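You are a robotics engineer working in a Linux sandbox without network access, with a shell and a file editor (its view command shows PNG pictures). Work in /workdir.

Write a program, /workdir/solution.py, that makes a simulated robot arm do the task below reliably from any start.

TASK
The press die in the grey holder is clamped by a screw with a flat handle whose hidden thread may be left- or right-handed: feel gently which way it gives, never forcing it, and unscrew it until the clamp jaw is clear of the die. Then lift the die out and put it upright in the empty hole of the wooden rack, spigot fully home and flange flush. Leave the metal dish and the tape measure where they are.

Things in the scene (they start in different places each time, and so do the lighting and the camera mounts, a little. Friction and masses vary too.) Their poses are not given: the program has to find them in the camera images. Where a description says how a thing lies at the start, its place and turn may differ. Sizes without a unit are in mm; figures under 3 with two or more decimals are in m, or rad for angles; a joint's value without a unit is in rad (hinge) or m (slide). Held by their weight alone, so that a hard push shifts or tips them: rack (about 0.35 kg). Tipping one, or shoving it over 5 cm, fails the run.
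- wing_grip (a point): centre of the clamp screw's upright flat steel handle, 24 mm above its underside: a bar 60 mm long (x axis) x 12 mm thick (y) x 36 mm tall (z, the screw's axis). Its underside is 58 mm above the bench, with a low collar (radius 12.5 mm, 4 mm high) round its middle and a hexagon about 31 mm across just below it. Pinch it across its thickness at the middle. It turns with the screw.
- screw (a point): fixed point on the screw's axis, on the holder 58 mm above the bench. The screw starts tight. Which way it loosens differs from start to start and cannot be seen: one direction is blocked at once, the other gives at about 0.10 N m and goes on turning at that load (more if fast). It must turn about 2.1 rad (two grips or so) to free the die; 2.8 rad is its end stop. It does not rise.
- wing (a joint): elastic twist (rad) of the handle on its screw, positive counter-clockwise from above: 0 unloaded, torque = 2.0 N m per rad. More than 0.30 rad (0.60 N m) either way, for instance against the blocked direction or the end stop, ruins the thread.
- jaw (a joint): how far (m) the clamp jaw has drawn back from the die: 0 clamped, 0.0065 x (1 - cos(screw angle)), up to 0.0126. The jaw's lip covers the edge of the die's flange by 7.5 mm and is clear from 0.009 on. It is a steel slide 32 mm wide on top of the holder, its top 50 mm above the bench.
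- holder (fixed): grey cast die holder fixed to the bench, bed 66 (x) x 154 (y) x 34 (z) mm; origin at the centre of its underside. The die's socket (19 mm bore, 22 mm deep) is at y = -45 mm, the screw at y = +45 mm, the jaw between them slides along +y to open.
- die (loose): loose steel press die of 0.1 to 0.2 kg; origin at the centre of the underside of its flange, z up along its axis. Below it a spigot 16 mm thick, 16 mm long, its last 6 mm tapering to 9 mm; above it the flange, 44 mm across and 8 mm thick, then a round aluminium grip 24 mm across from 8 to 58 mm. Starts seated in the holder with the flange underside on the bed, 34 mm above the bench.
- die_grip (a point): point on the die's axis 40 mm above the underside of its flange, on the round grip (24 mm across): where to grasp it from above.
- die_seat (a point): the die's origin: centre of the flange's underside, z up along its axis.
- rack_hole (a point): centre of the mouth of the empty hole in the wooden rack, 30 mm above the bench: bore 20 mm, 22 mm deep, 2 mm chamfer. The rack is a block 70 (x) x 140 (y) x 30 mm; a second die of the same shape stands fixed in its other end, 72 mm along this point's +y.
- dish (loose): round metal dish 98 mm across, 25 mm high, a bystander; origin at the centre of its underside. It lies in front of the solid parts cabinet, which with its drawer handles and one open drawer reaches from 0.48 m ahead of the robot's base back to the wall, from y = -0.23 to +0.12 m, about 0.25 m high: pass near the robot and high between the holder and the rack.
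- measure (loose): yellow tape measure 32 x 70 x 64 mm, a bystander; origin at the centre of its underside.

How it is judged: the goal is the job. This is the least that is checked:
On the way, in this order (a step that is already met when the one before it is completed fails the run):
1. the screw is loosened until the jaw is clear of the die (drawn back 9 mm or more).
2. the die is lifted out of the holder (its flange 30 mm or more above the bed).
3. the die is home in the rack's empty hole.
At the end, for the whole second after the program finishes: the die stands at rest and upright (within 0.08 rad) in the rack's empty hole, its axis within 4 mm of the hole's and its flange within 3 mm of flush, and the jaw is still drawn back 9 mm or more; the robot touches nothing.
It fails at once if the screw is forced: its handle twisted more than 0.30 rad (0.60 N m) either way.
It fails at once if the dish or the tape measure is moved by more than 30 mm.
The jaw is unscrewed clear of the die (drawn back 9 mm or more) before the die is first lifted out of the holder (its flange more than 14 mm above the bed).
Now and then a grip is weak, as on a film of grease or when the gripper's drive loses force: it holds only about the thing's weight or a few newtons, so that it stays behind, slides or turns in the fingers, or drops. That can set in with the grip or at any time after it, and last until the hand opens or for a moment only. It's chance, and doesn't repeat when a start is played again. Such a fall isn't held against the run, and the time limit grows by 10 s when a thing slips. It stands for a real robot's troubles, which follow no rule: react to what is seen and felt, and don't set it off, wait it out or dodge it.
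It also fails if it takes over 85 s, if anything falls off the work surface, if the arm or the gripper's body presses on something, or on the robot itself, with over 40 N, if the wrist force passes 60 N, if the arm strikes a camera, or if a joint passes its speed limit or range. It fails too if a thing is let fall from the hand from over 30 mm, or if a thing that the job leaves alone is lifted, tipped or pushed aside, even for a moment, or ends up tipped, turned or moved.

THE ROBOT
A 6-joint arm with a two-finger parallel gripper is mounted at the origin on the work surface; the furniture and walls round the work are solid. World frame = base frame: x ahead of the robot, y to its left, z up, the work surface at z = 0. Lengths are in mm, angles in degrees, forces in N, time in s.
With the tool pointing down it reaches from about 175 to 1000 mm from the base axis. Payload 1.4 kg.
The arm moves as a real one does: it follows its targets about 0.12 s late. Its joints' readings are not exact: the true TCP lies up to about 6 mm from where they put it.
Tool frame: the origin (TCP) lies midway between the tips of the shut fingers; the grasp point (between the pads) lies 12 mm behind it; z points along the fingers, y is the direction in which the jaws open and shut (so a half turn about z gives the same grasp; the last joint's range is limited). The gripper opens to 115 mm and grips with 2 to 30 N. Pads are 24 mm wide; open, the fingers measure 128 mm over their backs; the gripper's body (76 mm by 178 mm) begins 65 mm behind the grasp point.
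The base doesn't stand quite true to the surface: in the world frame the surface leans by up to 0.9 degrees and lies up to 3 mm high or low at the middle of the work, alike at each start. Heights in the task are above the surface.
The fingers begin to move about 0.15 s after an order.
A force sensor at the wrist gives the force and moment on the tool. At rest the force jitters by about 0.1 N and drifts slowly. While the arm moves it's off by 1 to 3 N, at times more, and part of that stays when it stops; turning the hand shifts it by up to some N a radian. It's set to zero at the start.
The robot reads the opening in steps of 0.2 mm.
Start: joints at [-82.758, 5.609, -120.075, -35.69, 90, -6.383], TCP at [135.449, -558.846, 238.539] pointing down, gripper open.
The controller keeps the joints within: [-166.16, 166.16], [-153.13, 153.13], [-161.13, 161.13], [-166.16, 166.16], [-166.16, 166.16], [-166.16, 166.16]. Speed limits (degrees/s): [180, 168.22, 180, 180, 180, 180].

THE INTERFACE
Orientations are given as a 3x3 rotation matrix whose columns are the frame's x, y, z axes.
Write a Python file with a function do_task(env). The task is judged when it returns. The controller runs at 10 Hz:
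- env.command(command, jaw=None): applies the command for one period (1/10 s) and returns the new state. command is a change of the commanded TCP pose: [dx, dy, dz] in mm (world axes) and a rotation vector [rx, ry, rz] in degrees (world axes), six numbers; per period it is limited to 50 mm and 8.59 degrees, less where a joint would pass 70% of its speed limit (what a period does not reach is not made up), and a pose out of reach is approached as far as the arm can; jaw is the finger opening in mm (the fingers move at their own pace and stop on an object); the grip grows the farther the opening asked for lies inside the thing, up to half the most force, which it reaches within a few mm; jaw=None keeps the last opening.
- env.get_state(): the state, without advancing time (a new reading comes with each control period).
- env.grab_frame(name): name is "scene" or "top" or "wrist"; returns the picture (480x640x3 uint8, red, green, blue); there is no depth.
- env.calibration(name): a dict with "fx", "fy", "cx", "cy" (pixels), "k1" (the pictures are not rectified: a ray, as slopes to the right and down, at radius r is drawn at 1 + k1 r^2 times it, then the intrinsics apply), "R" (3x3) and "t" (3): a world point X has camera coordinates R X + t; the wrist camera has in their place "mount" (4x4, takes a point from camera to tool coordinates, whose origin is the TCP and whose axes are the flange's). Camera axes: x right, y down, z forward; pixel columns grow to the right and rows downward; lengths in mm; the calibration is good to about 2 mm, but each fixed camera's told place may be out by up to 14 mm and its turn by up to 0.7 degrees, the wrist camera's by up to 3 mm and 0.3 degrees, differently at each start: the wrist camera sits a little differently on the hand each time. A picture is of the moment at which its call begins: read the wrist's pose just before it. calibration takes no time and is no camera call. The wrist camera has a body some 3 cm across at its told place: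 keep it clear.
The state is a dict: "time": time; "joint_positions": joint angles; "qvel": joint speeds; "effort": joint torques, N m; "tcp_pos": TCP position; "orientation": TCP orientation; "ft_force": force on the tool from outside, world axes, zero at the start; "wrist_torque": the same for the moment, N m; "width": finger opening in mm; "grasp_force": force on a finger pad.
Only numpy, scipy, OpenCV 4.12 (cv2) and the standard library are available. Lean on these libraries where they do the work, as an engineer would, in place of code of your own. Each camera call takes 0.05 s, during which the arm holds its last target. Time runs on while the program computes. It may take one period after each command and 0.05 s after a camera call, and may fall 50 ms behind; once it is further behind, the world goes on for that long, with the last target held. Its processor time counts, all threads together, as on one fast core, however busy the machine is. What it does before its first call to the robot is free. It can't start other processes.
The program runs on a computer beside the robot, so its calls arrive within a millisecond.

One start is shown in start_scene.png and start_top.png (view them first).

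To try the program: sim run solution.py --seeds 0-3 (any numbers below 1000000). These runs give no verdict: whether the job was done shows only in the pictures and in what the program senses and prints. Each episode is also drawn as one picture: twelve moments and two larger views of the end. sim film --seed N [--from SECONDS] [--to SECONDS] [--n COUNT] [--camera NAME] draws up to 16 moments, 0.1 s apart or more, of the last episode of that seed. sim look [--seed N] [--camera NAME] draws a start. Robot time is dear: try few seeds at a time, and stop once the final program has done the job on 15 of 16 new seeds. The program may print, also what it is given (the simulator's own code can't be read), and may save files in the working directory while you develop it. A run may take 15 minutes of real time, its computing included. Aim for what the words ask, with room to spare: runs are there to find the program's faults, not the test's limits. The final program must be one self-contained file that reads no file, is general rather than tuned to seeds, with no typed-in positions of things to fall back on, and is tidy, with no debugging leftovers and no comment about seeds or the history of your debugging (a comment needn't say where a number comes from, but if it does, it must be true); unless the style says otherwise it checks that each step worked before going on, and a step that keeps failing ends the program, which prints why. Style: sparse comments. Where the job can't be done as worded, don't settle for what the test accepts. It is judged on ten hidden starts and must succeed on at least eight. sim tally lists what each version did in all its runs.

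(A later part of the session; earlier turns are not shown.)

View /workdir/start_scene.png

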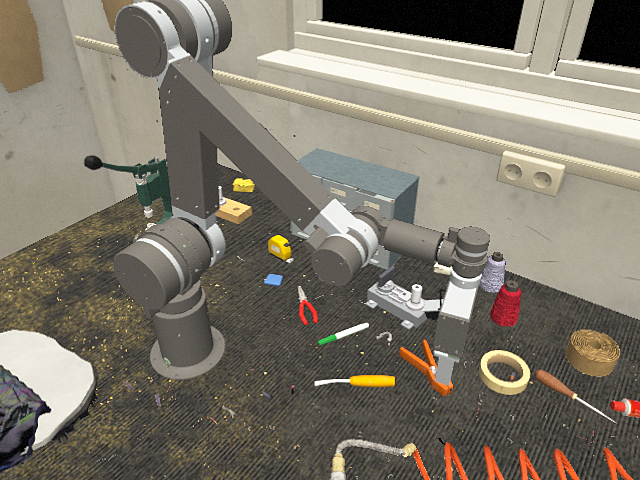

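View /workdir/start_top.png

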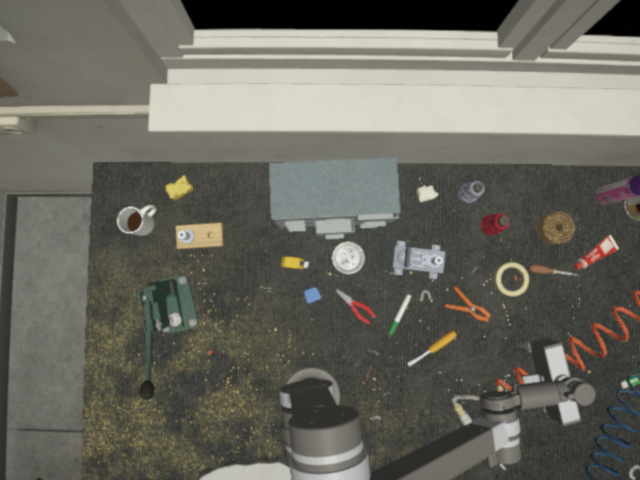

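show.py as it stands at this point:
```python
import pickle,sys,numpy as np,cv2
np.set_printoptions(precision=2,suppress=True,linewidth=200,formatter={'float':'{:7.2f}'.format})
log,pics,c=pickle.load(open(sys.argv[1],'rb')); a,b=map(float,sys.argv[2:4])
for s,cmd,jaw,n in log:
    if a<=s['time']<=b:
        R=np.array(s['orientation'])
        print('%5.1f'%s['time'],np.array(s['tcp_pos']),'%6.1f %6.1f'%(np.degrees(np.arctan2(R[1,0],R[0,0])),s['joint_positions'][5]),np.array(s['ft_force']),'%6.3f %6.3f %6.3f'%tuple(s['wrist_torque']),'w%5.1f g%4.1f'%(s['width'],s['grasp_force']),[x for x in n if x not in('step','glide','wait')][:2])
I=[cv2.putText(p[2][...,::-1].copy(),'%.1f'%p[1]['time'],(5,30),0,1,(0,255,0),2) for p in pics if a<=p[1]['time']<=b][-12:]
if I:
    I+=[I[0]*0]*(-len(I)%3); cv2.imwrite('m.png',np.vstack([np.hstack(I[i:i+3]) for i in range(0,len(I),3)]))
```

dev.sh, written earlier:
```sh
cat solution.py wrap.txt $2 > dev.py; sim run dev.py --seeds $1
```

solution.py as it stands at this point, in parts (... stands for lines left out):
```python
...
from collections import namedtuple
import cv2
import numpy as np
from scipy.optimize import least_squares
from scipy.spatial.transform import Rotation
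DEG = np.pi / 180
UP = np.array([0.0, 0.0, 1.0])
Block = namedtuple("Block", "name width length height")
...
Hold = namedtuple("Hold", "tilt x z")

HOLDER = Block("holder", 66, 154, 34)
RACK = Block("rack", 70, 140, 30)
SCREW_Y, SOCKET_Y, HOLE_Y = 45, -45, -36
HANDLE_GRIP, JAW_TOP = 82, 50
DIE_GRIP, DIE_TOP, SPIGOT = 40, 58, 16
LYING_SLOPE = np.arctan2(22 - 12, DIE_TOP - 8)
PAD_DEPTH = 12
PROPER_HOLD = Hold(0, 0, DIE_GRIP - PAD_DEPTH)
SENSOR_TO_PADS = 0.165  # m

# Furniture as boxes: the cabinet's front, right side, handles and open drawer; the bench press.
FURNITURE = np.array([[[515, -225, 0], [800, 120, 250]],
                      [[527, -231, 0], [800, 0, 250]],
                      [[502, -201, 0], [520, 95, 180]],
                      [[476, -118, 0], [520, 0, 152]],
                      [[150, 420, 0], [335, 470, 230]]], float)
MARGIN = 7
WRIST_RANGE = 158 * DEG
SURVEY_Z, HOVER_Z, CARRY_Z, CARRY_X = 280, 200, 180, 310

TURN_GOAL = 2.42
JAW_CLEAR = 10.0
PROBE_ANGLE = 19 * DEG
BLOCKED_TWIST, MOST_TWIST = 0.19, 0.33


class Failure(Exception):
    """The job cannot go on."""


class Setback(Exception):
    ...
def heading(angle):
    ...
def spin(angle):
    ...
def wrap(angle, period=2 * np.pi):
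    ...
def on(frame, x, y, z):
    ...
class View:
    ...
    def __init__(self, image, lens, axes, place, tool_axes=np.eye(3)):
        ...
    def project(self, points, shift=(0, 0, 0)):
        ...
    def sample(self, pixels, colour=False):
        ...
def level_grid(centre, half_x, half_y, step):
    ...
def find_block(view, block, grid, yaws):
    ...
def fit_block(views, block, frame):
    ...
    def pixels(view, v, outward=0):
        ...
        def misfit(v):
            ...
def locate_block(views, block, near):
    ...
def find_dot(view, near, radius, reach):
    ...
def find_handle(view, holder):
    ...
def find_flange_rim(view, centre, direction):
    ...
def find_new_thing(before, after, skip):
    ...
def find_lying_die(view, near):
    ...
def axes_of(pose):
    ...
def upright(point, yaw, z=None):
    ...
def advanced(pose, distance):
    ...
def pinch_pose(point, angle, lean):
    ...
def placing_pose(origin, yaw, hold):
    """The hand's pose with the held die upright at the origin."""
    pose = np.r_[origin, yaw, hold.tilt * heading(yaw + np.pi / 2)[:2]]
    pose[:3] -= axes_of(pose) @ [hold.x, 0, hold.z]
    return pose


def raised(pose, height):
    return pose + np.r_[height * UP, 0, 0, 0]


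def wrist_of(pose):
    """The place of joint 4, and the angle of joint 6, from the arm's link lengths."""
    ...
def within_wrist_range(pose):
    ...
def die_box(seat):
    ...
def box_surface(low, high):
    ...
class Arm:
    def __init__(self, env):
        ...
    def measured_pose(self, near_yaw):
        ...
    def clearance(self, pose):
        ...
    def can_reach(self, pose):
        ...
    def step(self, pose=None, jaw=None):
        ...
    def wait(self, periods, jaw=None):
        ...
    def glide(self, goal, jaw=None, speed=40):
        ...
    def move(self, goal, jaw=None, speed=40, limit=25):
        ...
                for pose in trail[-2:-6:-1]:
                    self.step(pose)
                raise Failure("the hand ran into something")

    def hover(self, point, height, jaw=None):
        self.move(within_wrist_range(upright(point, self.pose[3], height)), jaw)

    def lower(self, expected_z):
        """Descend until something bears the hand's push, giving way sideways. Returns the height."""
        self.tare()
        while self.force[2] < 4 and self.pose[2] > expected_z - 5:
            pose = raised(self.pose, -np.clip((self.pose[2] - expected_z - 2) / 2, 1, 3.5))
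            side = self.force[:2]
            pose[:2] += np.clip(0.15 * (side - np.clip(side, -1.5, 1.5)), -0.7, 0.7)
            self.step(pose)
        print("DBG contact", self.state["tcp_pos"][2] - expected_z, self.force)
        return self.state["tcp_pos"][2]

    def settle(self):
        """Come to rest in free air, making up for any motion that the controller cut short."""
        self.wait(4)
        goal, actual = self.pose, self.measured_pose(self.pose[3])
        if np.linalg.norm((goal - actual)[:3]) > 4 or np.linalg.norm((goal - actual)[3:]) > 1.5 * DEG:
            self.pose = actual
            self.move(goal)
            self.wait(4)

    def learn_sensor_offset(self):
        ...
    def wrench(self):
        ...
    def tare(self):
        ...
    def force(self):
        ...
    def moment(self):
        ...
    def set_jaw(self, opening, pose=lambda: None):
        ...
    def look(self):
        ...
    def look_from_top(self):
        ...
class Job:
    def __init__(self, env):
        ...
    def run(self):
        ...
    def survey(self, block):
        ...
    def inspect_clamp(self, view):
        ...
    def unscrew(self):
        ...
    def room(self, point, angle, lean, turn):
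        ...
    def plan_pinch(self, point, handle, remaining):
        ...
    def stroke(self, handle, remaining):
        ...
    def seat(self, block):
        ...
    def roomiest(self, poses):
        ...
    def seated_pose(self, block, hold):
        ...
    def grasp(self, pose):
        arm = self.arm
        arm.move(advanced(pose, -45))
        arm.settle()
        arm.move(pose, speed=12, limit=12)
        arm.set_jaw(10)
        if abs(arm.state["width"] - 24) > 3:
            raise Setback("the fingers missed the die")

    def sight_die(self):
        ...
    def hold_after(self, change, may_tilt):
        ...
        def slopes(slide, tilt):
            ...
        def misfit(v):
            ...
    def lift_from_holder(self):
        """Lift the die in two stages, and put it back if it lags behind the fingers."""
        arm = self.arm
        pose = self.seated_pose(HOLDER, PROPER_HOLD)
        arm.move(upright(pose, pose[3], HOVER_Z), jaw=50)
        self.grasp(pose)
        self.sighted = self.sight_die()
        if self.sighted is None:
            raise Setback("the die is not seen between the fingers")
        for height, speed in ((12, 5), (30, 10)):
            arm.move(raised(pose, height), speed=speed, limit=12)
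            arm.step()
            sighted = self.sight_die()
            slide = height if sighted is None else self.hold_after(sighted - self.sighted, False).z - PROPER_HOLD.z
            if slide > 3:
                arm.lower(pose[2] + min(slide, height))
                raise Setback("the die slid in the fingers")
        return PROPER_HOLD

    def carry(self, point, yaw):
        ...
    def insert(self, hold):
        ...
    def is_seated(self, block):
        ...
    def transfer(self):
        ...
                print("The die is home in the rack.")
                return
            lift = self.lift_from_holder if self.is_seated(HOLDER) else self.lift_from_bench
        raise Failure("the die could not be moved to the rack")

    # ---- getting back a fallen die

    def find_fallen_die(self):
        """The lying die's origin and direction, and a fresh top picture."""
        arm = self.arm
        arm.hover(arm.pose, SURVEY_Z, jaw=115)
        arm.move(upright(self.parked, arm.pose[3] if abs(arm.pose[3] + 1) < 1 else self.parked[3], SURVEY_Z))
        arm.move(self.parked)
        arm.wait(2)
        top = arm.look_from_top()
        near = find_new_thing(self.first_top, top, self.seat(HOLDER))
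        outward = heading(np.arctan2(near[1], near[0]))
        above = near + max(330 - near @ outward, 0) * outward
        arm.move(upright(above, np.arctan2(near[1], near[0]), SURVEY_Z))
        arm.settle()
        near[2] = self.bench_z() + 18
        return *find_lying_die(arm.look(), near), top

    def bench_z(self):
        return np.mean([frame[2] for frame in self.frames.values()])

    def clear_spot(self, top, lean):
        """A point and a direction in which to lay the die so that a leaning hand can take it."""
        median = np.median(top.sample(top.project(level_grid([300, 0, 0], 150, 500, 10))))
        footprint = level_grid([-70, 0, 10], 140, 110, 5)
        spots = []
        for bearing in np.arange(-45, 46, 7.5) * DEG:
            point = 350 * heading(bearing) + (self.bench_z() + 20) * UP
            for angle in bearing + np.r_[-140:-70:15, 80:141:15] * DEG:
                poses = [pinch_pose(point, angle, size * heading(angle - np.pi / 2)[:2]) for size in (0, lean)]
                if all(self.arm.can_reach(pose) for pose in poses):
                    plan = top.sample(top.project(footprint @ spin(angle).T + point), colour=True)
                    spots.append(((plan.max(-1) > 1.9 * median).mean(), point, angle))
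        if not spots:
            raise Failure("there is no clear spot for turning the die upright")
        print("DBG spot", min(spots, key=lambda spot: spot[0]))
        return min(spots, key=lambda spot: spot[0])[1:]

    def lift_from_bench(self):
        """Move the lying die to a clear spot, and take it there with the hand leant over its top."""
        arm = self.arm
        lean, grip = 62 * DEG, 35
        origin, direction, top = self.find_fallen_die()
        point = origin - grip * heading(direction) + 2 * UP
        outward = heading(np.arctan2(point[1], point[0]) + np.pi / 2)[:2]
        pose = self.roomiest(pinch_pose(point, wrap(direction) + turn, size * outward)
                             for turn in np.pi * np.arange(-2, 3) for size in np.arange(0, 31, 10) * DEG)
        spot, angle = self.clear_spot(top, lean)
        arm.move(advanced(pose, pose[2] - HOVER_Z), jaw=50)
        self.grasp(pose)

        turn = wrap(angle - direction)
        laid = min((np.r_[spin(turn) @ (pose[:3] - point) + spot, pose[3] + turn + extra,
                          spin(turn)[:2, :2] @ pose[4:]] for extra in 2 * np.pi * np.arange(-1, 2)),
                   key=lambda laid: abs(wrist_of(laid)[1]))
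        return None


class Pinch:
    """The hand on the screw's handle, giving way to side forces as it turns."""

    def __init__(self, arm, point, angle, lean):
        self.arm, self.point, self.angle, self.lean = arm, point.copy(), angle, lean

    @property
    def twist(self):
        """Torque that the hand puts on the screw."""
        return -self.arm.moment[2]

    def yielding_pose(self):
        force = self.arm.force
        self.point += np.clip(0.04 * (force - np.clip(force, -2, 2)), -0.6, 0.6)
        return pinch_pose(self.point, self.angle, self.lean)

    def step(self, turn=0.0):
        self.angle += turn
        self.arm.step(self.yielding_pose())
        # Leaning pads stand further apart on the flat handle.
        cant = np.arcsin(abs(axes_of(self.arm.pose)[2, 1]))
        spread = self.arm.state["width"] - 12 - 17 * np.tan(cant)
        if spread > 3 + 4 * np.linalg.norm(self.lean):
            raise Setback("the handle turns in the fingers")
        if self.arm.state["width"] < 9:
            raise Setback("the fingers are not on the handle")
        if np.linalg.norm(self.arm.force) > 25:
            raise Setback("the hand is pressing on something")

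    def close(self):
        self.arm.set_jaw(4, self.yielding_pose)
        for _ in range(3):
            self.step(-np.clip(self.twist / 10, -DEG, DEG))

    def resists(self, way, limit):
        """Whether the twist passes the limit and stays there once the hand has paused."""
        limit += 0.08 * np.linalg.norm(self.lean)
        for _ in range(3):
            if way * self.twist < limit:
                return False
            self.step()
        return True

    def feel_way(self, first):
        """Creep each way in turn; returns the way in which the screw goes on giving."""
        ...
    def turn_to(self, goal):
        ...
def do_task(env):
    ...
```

```bash
cd /workdir; python3 - <<'E'
s=open('solution.py').read()
def rep(a,b):
    global s
    assert s.count(a)==1,a
    s=s.replace(a,b)
def between(a,b): return s[s.index(a):s.index(b)]
rep(between("    def find_fallen_die","class Pinch"),'''    def bench_z(self):
        return np.mean([frame[2] for frame in self.frames.values()])

    def look_at_lying_die(self, near):
        """The point at which to pinch the lying die, and the direction of its spigot."""
        self.arm.settle()
        origin, direction = find_lying_die(self.arm.look(), np.r_[near[:2], self.bench_z() + LYING_PINCH])
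        return origin - LYING_GRIP * heading(direction), direction

    def clear_spot(self, top, grips):
        """The least cluttered place and direction in which the lying die allows all the grips."""
        bench = np.median(top.sample(top.project(level_grid([300, 0, 0], 150, 500, 10))))
        footprint = level_grid([-70, 0, 0], 140, 110, 5)
        spots = []
        for bearing in np.arange(-45, 46, 7.5) * DEG:
            point = 350 * heading(bearing) + (self.bench_z() + LYING_PINCH) * UP
            for direction in bearing + np.r_[-140:-70:15, 80:141:15] * DEG:
                if all(self.arm.can_reach(lying_pose(point, direction, *grip)) for grip in grips):
                    plan = top.sample(top.project(footprint @ spin(direction).T + point), colour=True)
                    spots.append(((plan.max(-1) > 1.9 * bench).mean(), point, direction))
        if not spots:
            raise Failure("there is no clear spot for turning the die upright")
        print("DBG spot", min(spots, key=lambda spot: spot[0]))
        return min(spots, key=lambda spot: spot[0])[1:]

    def fetch_fallen_die(self):
        """Find the die, and lay it where a leaning hand can take it. Returns that spot and direction."""
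        arm = self.arm
        arm.hover(arm.pose, SURVEY_Z, jaw=115)
        arm.move(self.parked)
        arm.wait(2)
        top = arm.look_from_top()
        near = find_new_thing(self.first_top, top, self.seat(HOLDER))
        bearing = np.arctan2(near[1], near[0])
        arm.move(upright(max(np.hypot(*near[:2]), 330) * heading(bearing), bearing, SURVEY_Z))
        point, direction = self.look_at_lying_die(near)

        pose = self.roomiest(pinch_pose(point, wrap(direction) + turn, size * heading(bearing + np.pi / 2)[:2])
                             for turn in np.pi * np.arange(-2, 3) for size in np.arange(0, 31, 10) * DEG)
        along = heading(direction) @ axes_of(pose)
        grip = np.arcsin(along[2]), along[0] < 0
        spot, direction = self.clear_spot(top, [grip, (0,), (LYING_LEAN,)])
        arm.move(advanced(pose, pose[2] - HOVER_Z), jaw=50)
        self.grasp(pose)

        laid = lying_pose(spot, direction, *grip)
        self.carry(laid, laid[3])
        arm.move(raised(laid, 20))
        arm.settle()
        arm.lower(laid[2])
        arm.set_jaw(50)
        arm.move(advanced(arm.pose, -50))
        return spot, direction

    def lift_from_bench(self):
        """Take the fallen die with the hand leant over its top, so that a lesser lean sets it upright."""
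        arm = self.arm
        spot, direction = self.fetch_fallen_die()
        arm.move(raised(lying_pose(spot, direction, 0), 150), jaw=75)
        point, direction = self.look_at_lying_die(spot)
        pose = lying_pose(point, direction, 0)
        arm.move(raised(pose, 10), jaw=50)
        arm.settle()
        bench = arm.lower(self.bench_z())
        point[2] = bench + LYING_PINCH
        pose = lying_pose(point, direction, LYING_LEAN)
        arm.move(raised(arm.pose, 18))
        arm.move(raised(pose, 8))
        arm.wait(2)
        arm.move(pose, speed=5, limit=12)
        self.close_on_die()
        arm.move(raised(pose, 25), speed=10)

        origin = point + LYING_GRIP * heading(direction)
        origin[2] = bench + 22 * np.cos(LYING_SLOPE) + 8 * np.sin(LYING_SLOPE)
        x, _, z = (origin - pose[:3]) @ axes_of(pose)
        return Hold(np.pi / 2 + LYING_SLOPE - LYING_LEAN, x, z)


''')
rep('''def raised(''','''def lying_pose(point, direction, lean, reverse=False):
    """The hand across a lying die whose spigot points in a direction, leant towards the die's top."""
    pose = pinch_pose(point, direction + np.pi * reverse, lean * heading(direction - np.pi / 2)[:2])
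    pose[3] += 2 * np.pi * round(wrist_of(pose)[1] / (2 * np.pi))
    return pose


def raised(''')
rep('''PAD_DEPTH = 12
''','''LYING_GRIP, LYING_PINCH, LYING_LEAN = 35, 20, 62 * DEG
PAD_DEPTH = 12
''')
rep('''        arm.set_jaw(10)
        if abs(arm.state["width"] - 24) > 3:
            raise Setback("the fingers missed the die")
''','''        self.close_on_die()

    def close_on_die(self):
        for _ in range(2):
            self.arm.set_jaw(10)
            if abs(self.arm.state["width"] - 24) > 3:
                raise Setback("the fingers missed the die")
            if self.arm.state["grasp_force"] > FIRM_GRIP:
                return
            print("The grip is weak; taking hold again.")
            self.arm.set_jaw(45)
        raise Setback("the grip stays weak")
''')
rep('''JAW_CLEAR = 10.0
''','''JAW_CLEAR = 10.0
FIRM_GRIP = 8
''')
rep(between("            slide = height if sighted","        return PROPER_HOLD"),'''            if sighted is None:
                if arm.state["width"] > 20:
                    arm.lower(pose[2] + height / 2)
                raise Setback("the die stayed behind")
            slide = self.hold_after(sighted - self.sighted, False).z - PROPER_HOLD.z
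            if slide > 3 or arm.state["grasp_force"] < FIRM_GRIP:
                arm.lower(pose[2] + min(slide, height))
                raise Setback("the die is slipping")
''')
open('solution.py','w').write(s)
E
cat > drop.txt <<'E'

_carry=Job.carry
def carry(self,point,yaw):
    if getattr(self,'dropped',0): return _carry(self,point,yaw)
    self.dropped=1; arm=self.arm; step=arm.step; n=[0]; at=np.random.default_rng().integers(8,36); print('FORCED DROP at',at)
    def st(pose=None,jaw=None):
        n[0]+=1; step(pose,26 if at<=n[0]<at+4 else 10)
    arm.step=st
    try: _carry(self,point,yaw); arm.wait(6)
    finally: del arm.step
Job.carry=carry
E
sh dev.sh 5 drop.txt
```

```text
seed 5: stopped at 51.50 s: the force at the wrist passed 60 N (51.5 s, 0.54 s of it while the program computed)
  peaks (forces smoothed over 0.04 s; joint_speed as a share of its limit): {'wrist_N': 60.7, 'joint_speed': 0.64}
  printed:
    DBG plan [ 469.29 -333.22   76.22] -23.133824956345368 [ 0. -0.] {1: np.float64(2.42), -1: np.float64(2.42)} [-1.98  0.13 -0.03]
    Screw turned +2.38 rad, jaw drawn back 10.7 mm.
    DBG hold [ 0. -0.] 0.0050530082525089386 -3.638655832645482e-09
    DBG hold [ 0.01 -0.15] 0.01184020755132478 -9.523369277543856e-14
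    FORCED DROP at 30
    Setback: the die fell from the fingers.
    DBG dot None
    DBG lying 0.8403307 216.0 [348.82 265.24  16.29]
    DBG spot (np.float64(0.01442495126705653), array([247.49, 247.49,  16.29]), np.float64(2.181661564992912))
    DBG contact 1.0432026754810995 [-1.39 -1.36  6.36]
    DBG lying 0.7600789 124.0 [230.3  275.07  16.29]
    DBG contact 2.7647522807019227 [-8.85 -6.95 25.44]
seed 5 drawn, picture: /workdir/pics/film_17_5.png
1 run
```

```bash
cd /workdir; sim film --seed 5 --from 28 --to 51.5 --n 16; sim film --seed 5 --from 48 --to 51.5 --n 12 --camera wrist; ls -t d | head -3
```

```text
picture: /workdir/pics/part_1_5.png
picture: /workdir/pics/part_2_5.png
run_43896.pkl
run_24827.pkl
run_57022.pkl
```

View /workdir/pics/part_1_5.png

View /workdir/pics/part_2_5.png

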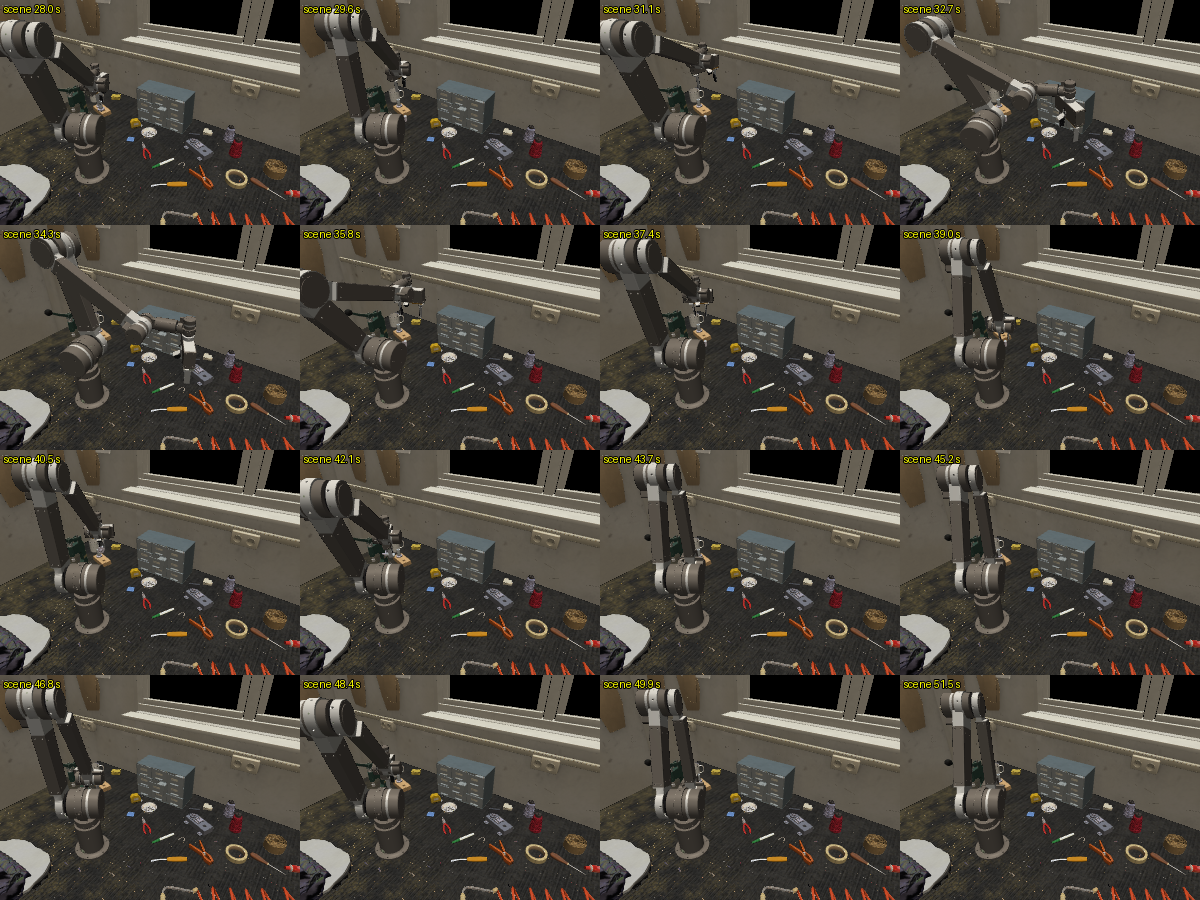

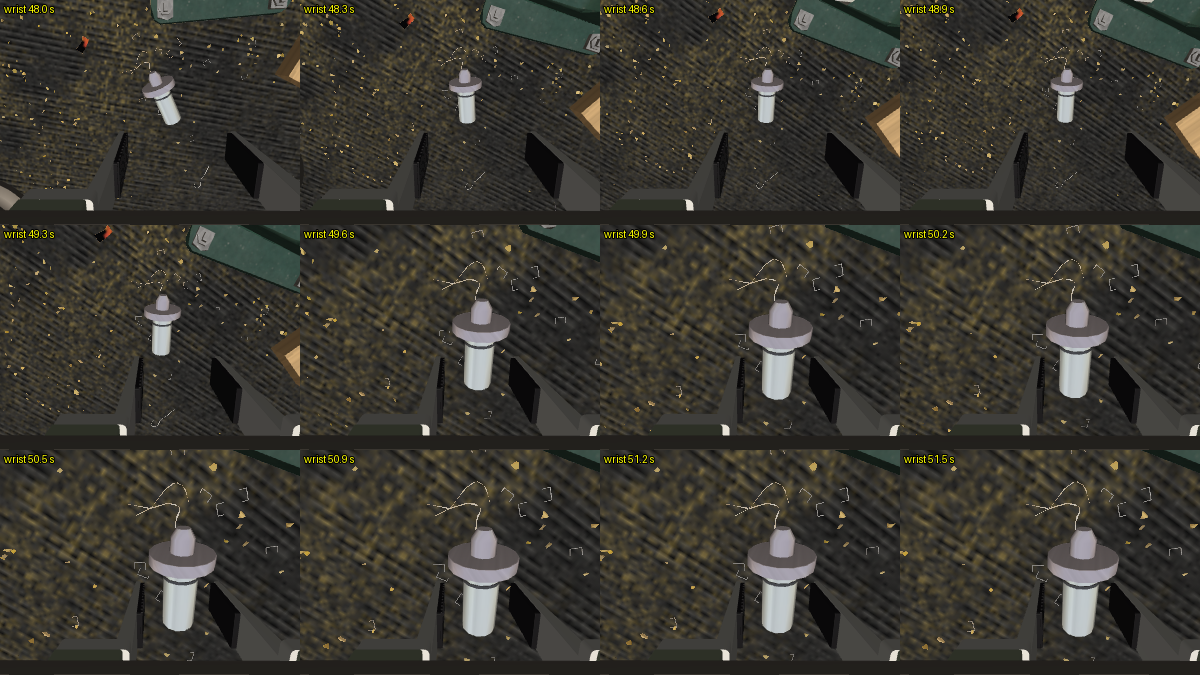

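```bash
cd /workdir; python3 - <<'E'
s=open('solution.py').read()
def rep(a,b):
    global s
    assert s.count(a)==1,a
    s=s.replace(a,b)
def between(a,b): return s[s.index(a):s.index(b)]
rep(between("    def lower(self","    def settle"),'''    def lower(self, expected_z, creep=0.8, slack=3):
        """Descend, giving way sideways, until something bears the hand's push. Returns the height.

        The hand creeps within the slack of the expected height, and stops 3 mm below that band.
        """
        self.tare()
        while self.force[2] < 3.5 and self.pose[2] > expected_z - slack - 3:
            pose = raised(self.pose, -np.clip((self.pose[2] - expected_z - slack) / 2, creep, 3.5))
            side = self.force[:2]
            pose[:2] += np.clip(0.15 * (side - np.clip(side, -1.5, 1.5)), -0.7, 0.7)
            self.step(pose)
        height = self.state["tcp_pos"][2]
        print("DBG contact", height - expected_z, self.force)
        self.step(raised(self.pose, np.clip(height - self.pose[2], 0, 8)))
        return height

''')
rep("arm.lower(self.bench_z())","arm.lower(self.bench_z(), creep=0.5, slack=7)")
rep("arm.lower(laid[2])","arm.lower(laid[2], slack=5)")
rep('''        return np.mean([frame[2] for frame in self.frames.values()])
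''','''        """Height of the bench under the hand, between those found at the holder and the rack."""
        y, z = np.array(sorted(frame[1:3].tolist() for frame in self.frames.values())).T
        return np.interp(self.arm.pose[1], y, z)
''')
rep('''    def bench_z(self):
        """Height of the bench under the hand, between''','''    def bench_z(self, point):
        """Height of the bench at a point, between''')
rep("np.interp(self.arm.pose[1], y, z)","np.interp(point[1], y, z)")
rep("np.r_[near[:2], self.bench_z() + LYING_PINCH]","np.r_[near[:2], self.bench_z(near) + LYING_PINCH]")
rep("            point = 350 * heading(bearing) + (self.bench_z() + LYING_PINCH) * UP\n","            point = 350 * heading(bearing)\n            point[2] = self.bench_z(point) + LYING_PINCH\n")
rep("arm.lower(self.bench_z(), ","arm.lower(self.bench_z(point), ")
open('solution.py','w').write(s)
E
sh dev.sh 5 drop.txt
```

```text
seed 5: ran (60.83 s, 0.53 s of it while the program computed)
  peaks (forces smoothed over 0.04 s; joint_speed as a share of its limit): {'wrist_N': 17.58, 'joint_speed': 0.63}
  printed:
    DBG plan [ 469.26 -333.22   76.18] -23.143698535660473 [ 0. -0.] {1: np.float64(2.42), -1: np.float64(2.42)} [-2.18  0.22 -0.  ]
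    Screw turned +2.38 rad, jaw drawn back 11.0 mm.
    DBG hold [0.   0.15] 0.00524382103546521 -4.23910226768846e-09
    DBG hold [0.01 0.  ] 0.01224259125126837 -1.2484488589874895e-13
    FORCED DROP at 10
    Setback: the die fell from the fingers.
    DBG lying 0.8565585 304.0 [ 314.18 -242.58   15.3 ]
    DBG spot (np.float64(0.0003898635477582846), array([323.36, 133.94,  17.71]), np.float64(-1.265363707695889))
    DBG contact 0.006578579284708397 [-1.74 -0.35 10.23]
    DBG lying 0.8209451 288.0 [334.54 100.92  17.71]
    DBG contact 0.7343495702739773 [-4.74 -0.76 11.1 ]
    DBG contact -0.0940623417697708 [-1.15 -0.88  7.08]
    DBG dot [ 1.75 -0.25  0.  ]
    The die is home in the rack.
    d/run_61340.pkl
seed 5 drawn, picture: /workdir/pics/film_18_5.png
1 run
```

```bash
cd /workdir; sim film --seed 5 --from 46 --to 60 --n 12 --camera top; python3 show.py d/run_61340.pkl 47 61 | cut -c1-135 | awk 'NR%2==0'
```

View /workdir/pics/film_18_5.png

```text
picture: /workdir/pics/part_3_5.png
 47.2 [ 323.56  134.06   -1.36]  -72.0   84.0 [  -0.05   -0.62   -0.60] -0.014  0.001 -0.014 w 50.0 g 0.0 ['move', 'lift_from_bench']
 47.4 [ 323.99  134.15    7.09]  -72.0   84.0 [   0.27    0.42   -1.27] -0.032  0.025  0.004 w 50.0 g 0.0 ['move', 'lift_from_bench']
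 47.6 [ 324.78  133.80   16.88]  -72.1   84.2 [   0.08   -0.34    0.20] -0.017 -0.007 -0.011 w 50.0 g 0.0 ['move', 'lift_from_bench']
 47.8 [ 324.10  132.01   18.07]  -72.2   87.1 [   0.71   -0.38   -0.48]  0.054  0.013  0.011 w 50.0 g 0.0 ['move', 'lift_from_bench']
 48.0 [ 323.91  130.07   17.93]  -72.1   93.6 [  -0.44    1.76   -0.40]  0.178  0.102  0.032 w 50.0 g 0.0 ['move', 'lift_from_bench']
 48.2 [ 324.20  128.33   18.48]  -72.0  102.0 [  -1.35    1.33   -1.69]  0.368  0.219  0.059 w 50.0 g 0.0 ['move', 'lift_from_bench']
 48.4 [ 324.58  125.91   19.20]  -72.0  112.0 [  -0.99    1.62   -3.51]  0.532  0.264  0.072 w 50.0 g 0.0 ['move', 'lift_from_bench']
 48.6 [ 325.83  125.13   20.31]  -71.9  122.6 [  -1.38    2.72   -3.02]  0.679  0.371  0.076 w 50.0 g 0.0 ['move', 'lift_from_bench']
 48.8 [ 327.16  125.15   21.47]  -71.9  128.7 [  -1.35    2.38   -4.95]  0.728  0.404  0.077 w 50.0 g 0.0 ['lift_from_bench', 'transfer
 49.0 [ 326.86  124.11   21.48]  -72.1  129.6 [  -1.43    2.20   -4.69]  0.714  0.414  0.077 w 50.0 g 0.0 ['move', 'lift_from_bench']
 49.2 [ 326.57  123.77   18.59]  -71.9  129.6 [  -0.69    3.01   -4.30]  0.719  0.397  0.078 w 50.0 g 0.0 ['move', 'lift_from_bench']
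 49.4 [ 326.68  123.84   14.37]  -71.9  129.6 [  -1.13    2.17   -4.29]  0.715  0.415  0.069 w 50.0 g 0.0 ['move', 'lift_from_bench']
 49.6 [ 326.74  123.88   13.06]  -71.9  129.6 [  -1.27    2.17   -4.67]  0.715  0.421  0.057 w 46.6 g 0.0 ['set_jaw', 'close_on_die']
 49.8 [ 326.87  123.96   13.12]  -71.9  129.6 [  -1.60    2.18   -4.42]  0.705  0.429  0.041 w 23.8 g14.9 ['set_jaw', 'close_on_die']
 50.0 [ 326.94  124.05   13.31]  -72.0  129.6 [  -1.24    2.20   -5.21]  0.872  0.467  0.051 w 23.8 g14.9 ['move', 'lift_from_bench']
 50.2 [ 327.18  124.15   18.97]  -71.9  129.6 [  -2.08    2.31   -6.11]  0.892  0.473  0.063 w 23.8 g14.9 ['move', 'lift_from_bench']
 50.4 [ 327.41  124.33   31.62]  -72.2  129.6 [  -1.32    2.97   -5.08]  0.886  0.436  0.090 w 23.8 g14.9 ['move', 'lift_from_bench']
 50.6 [ 327.52  124.64   38.72]  -72.0  129.2 [  -0.62    2.75   -6.50]  0.931  0.468  0.091 w 23.8 g14.9 ['carry', 'carry']
 50.8 [ 326.02  123.79   47.75]  -71.3  123.6 [   0.17    3.00   -5.82]  0.900  0.453  0.060 w 23.8 g14.9 ['carry', 'carry']
 51.0 [ 324.64  122.80   72.59]  -71.5  112.9 [  -0.82    3.22   -4.49]  0.727  0.333  0.081 w 23.8 g14.9 ['carry', 'carry']
 51.2 [ 325.28  123.12  105.20]  -71.9  102.4 [  -0.69    0.98   -2.61]  0.498  0.238  0.053 w 23.8 g14.9 ['carry', 'carry']
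 51.4 [ 325.69  123.52  137.20]  -72.0   93.4 [  -0.58    2.27   -1.74]  0.291  0.088  0.048 w 23.8 g14.9 ['carry', 'carry']
 51.6 [ 326.60  122.96  166.55]  -72.2   86.2 [  -1.13    0.41    0.73]  0.097  0.053  0.033 w 23.8 g14.9 ['carry', 'carry']
 51.8 [ 326.74  122.65  180.07]  -72.2   82.8 [  -0.34   -0.06   -0.89] -0.005 -0.004  0.010 w 23.8 g14.9 ['carry', 'carry']
 52.0 [ 318.58  123.52  179.37]  -72.0   82.5 [  -0.46    0.02   -1.28] -0.026  0.021 -0.003 w 23.8 g14.9 ['carry', 'carry']
 52.2 [ 310.64  125.28  180.01]  -72.0   83.0 [  -0.47   -0.82   -1.53] -0.065  0.052 -0.003 w 23.8 g14.9 ['carry', 'carry']
 52.4 [ 309.60  149.29  180.99]  -71.7   86.8 [   0.33   -0.62   -0.42] -0.121  0.019 -0.020 w 23.8 g14.9 ['carry', 'carry']
 52.6 [ 309.71  198.10  180.37]  -70.5   93.1 [  -1.95    0.07   -3.02]  0.025  0.020  0.003 w 23.8 g14.9 ['carry', 'carry']
 52.8 [ 309.80  228.06  179.31]  -69.8   96.6 [  -1.31    0.07   -0.76]  0.007  0.045 -0.003 w 23.8 g14.9 ['carry', 'carry']
 53.0 [ 325.73  245.63  181.34]  -70.0   98.1 [  -1.12   -0.40   -2.73] -0.089  0.062 -0.011 w 23.8 g14.9 ['carry', 'carry']
 53.2 [ 364.15  282.41  181.63]  -70.1   99.9 [  -0.74   -1.28   -1.06] -0.046  0.023 -0.014 w 23.8 g14.9 ['carry', 'carry']
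 53.4 [ 405.80  322.65  180.29]  -70.0  101.4 [   0.76   -0.93   -0.18]  0.033 -0.044  0.001 w 23.8 g14.9 ['carry', 'carry']
 53.6 [ 424.32  341.71  179.55]  -70.0  102.0 [   0.28    0.54   -0.39]  0.029 -0.038 -0.001 w 23.8 g14.9 ['move', 'insert']
 53.8 [ 425.00  344.65  174.53]  -69.8  100.3 [  -0.08   -0.60    0.49] -0.077 -0.019 -0.021 w 23.8 g14.9 ['move', 'insert']
 54.0 [ 425.05  344.43  157.08]  -69.8   96.4 [   0.32   -1.71   -1.01] -0.240 -0.073 -0.043 w 23.8 g14.9 ['move', 'insert']
 54.2 [ 424.74  342.99  134.16]  -70.0   91.6 [   0.09   -1.39   -0.46] -0.394 -0.186 -0.091 w 23.8 g14.9 ['move', 'insert']
 54.4 [ 424.65  341.92  118.19]  -70.3   88.1 [   2.08   -4.36   -0.54] -0.535 -0.199 -0.104 w 23.8 g14.9 ['move', 'insert']
 54.6 [ 425.02  342.50  115.16]  -70.1   87.1 [   1.60   -3.73   -1.12] -0.535 -0.197 -0.115 w 23.8 g14.9 ['settle', 'insert']
 54.8 [ 425.21  343.18  115.92]  -70.0   87.0 [   0.92   -3.95   -0.52] -0.544 -0.186 -0.115 w 23.8 g14.9 ['settle', 'insert']
 55.0 [ 426.15  343.53  114.56]  -69.8   87.0 [   1.05   -3.61    0.02] -0.518 -0.188 -0.110 w 23.8 g14.9 ['move', 'insert']
 55.2 [ 425.78  343.26  100.81]  -69.9   87.0 [   1.02   -4.01   -0.45] -0.516 -0.197 -0.130 w 23.8 g14.9 ['move', 'insert']
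 55.4 [ 424.96  342.77   85.57]  -70.2   87.0 [   1.25   -3.79   -0.99] -0.542 -0.209 -0.096 w 23.8 g14.9 ['move', 'insert']
 55.6 [ 425.76  343.02   83.04]  -70.0   87.0 [   1.08   -4.18    0.04] -0.532 -0.190 -0.111 w 23.8 g14.9 ['lower', 'insert']
 55.8 [ 426.19  343.15   77.83]  -69.9   87.0 [   0.94   -4.15   -0.95] -0.554 -0.183 -0.101 w 23.8 g14.9 ['lower', 'insert']
 56.0 [ 425.63  342.97   69.67]  -70.0   87.0 [   0.91   -3.80   -0.03] -0.529 -0.195 -0.111 w 23.8 g14.9 ['lower', 'insert']
 56.2 [ 425.72  343.00   62.99]  -70.0   87.0 [   0.46   -4.11   -0.52] -0.559 -0.188 -0.104 w 23.8 g14.9 ['lower', 'insert']
 56.4 [ 425.63  342.97   59.46]  -70.0   87.0 [   0.98   -3.76   -0.33] -0.524 -0.197 -0.119 w 23.8 g14.9 ['lower', 'insert']
 56.6 [ 425.90  343.06   58.35]  -70.0   87.0 [   1.20   -4.21    0.14] -0.519 -0.203 -0.119 w 23.8 g14.9 ['lower', 'insert']
 56.8 [ 425.80  343.04   56.53]  -70.0   87.0 [   1.15   -4.10    0.04] -0.526 -0.204 -0.123 w 23.8 g14.9 ['lower', 'insert']
 57.0 [ 425.84  343.16   55.03]  -70.0   87.0 [   1.26   -4.25    2.46] -0.318 -0.008 -0.077 w 23.8 g14.9 ['lower', 'insert']
 57.2 [ 426.60  343.78   54.94]  -69.8   87.0 [  -0.38   -4.55    7.66]  0.161  0.501  0.085 w 23.8 g14.9 ['lower', 'insert']
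 57.4 [ 426.33  343.18   55.08]  -70.0   87.0 [   0.92   -3.77    0.47] -0.419 -0.154 -0.117 w 27.2 g 0.0 ['set_jaw', 'transfer']
 57.6 [ 425.81  343.02   55.10]  -70.0   87.0 [   0.92   -3.82    0.62] -0.404 -0.160 -0.104 w 48.8 g 0.0 ['set_jaw', 'transfer']
 57.8 [ 425.79  343.00   55.30]  -70.0   87.0 [   1.10   -3.66    0.78] -0.403 -0.172 -0.115 w 50.0 g 0.0 ['set_jaw', 'transfer']
 58.0 [ 426.23  337.42   60.00]  -70.2   86.0 [   1.50   -4.26   -0.21] -0.462 -0.152 -0.108 w 50.0 g 0.0 ['move', 'transfer']
 58.2 [ 434.25  318.54   86.86]  -70.0   83.2 [   0.06   -3.32   -0.24] -0.441 -0.142 -0.101 w 50.0 g 0.0 ['move', 'transfer']
 58.4 [ 441.16  303.06  110.16]  -69.9   81.2 [   1.05   -4.04   -0.63] -0.450 -0.155 -0.108 w 50.0 g 0.0 ['move', 'hover']
 58.6 [ 438.28  303.95  117.51]  -70.5   83.8 [   0.86   -4.24   -0.80] -0.430 -0.163 -0.109 w 67.1 g 0.0 ['move', 'hover']
 58.8 [ 434.07  314.35  141.50]  -70.3   89.9 [  -1.30   -3.19    0.80] -0.288 -0.110 -0.062 w 75.0 g 0.0 ['move', 'hover']
 59.0 [ 430.33  328.25  174.04]  -70.0   96.3 [   0.11   -1.94    1.04] -0.165 -0.052 -0.049 w 75.0 g 0.0 ['move', 'hover']
 59.2 [ 427.60  337.96  195.58]  -69.9  100.4 [  -0.00   -0.03    0.09] -0.033 -0.006 -0.008 w 75.0 g 0.0 ['move', 'hover']
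 59.4 [ 426.67  339.53  200.00]  -69.9  101.7 [  -0.43   -0.37   -0.39] -0.048  0.028 -0.005 w 75.0 g 0.0 ['is_seated', 'transfer']
```

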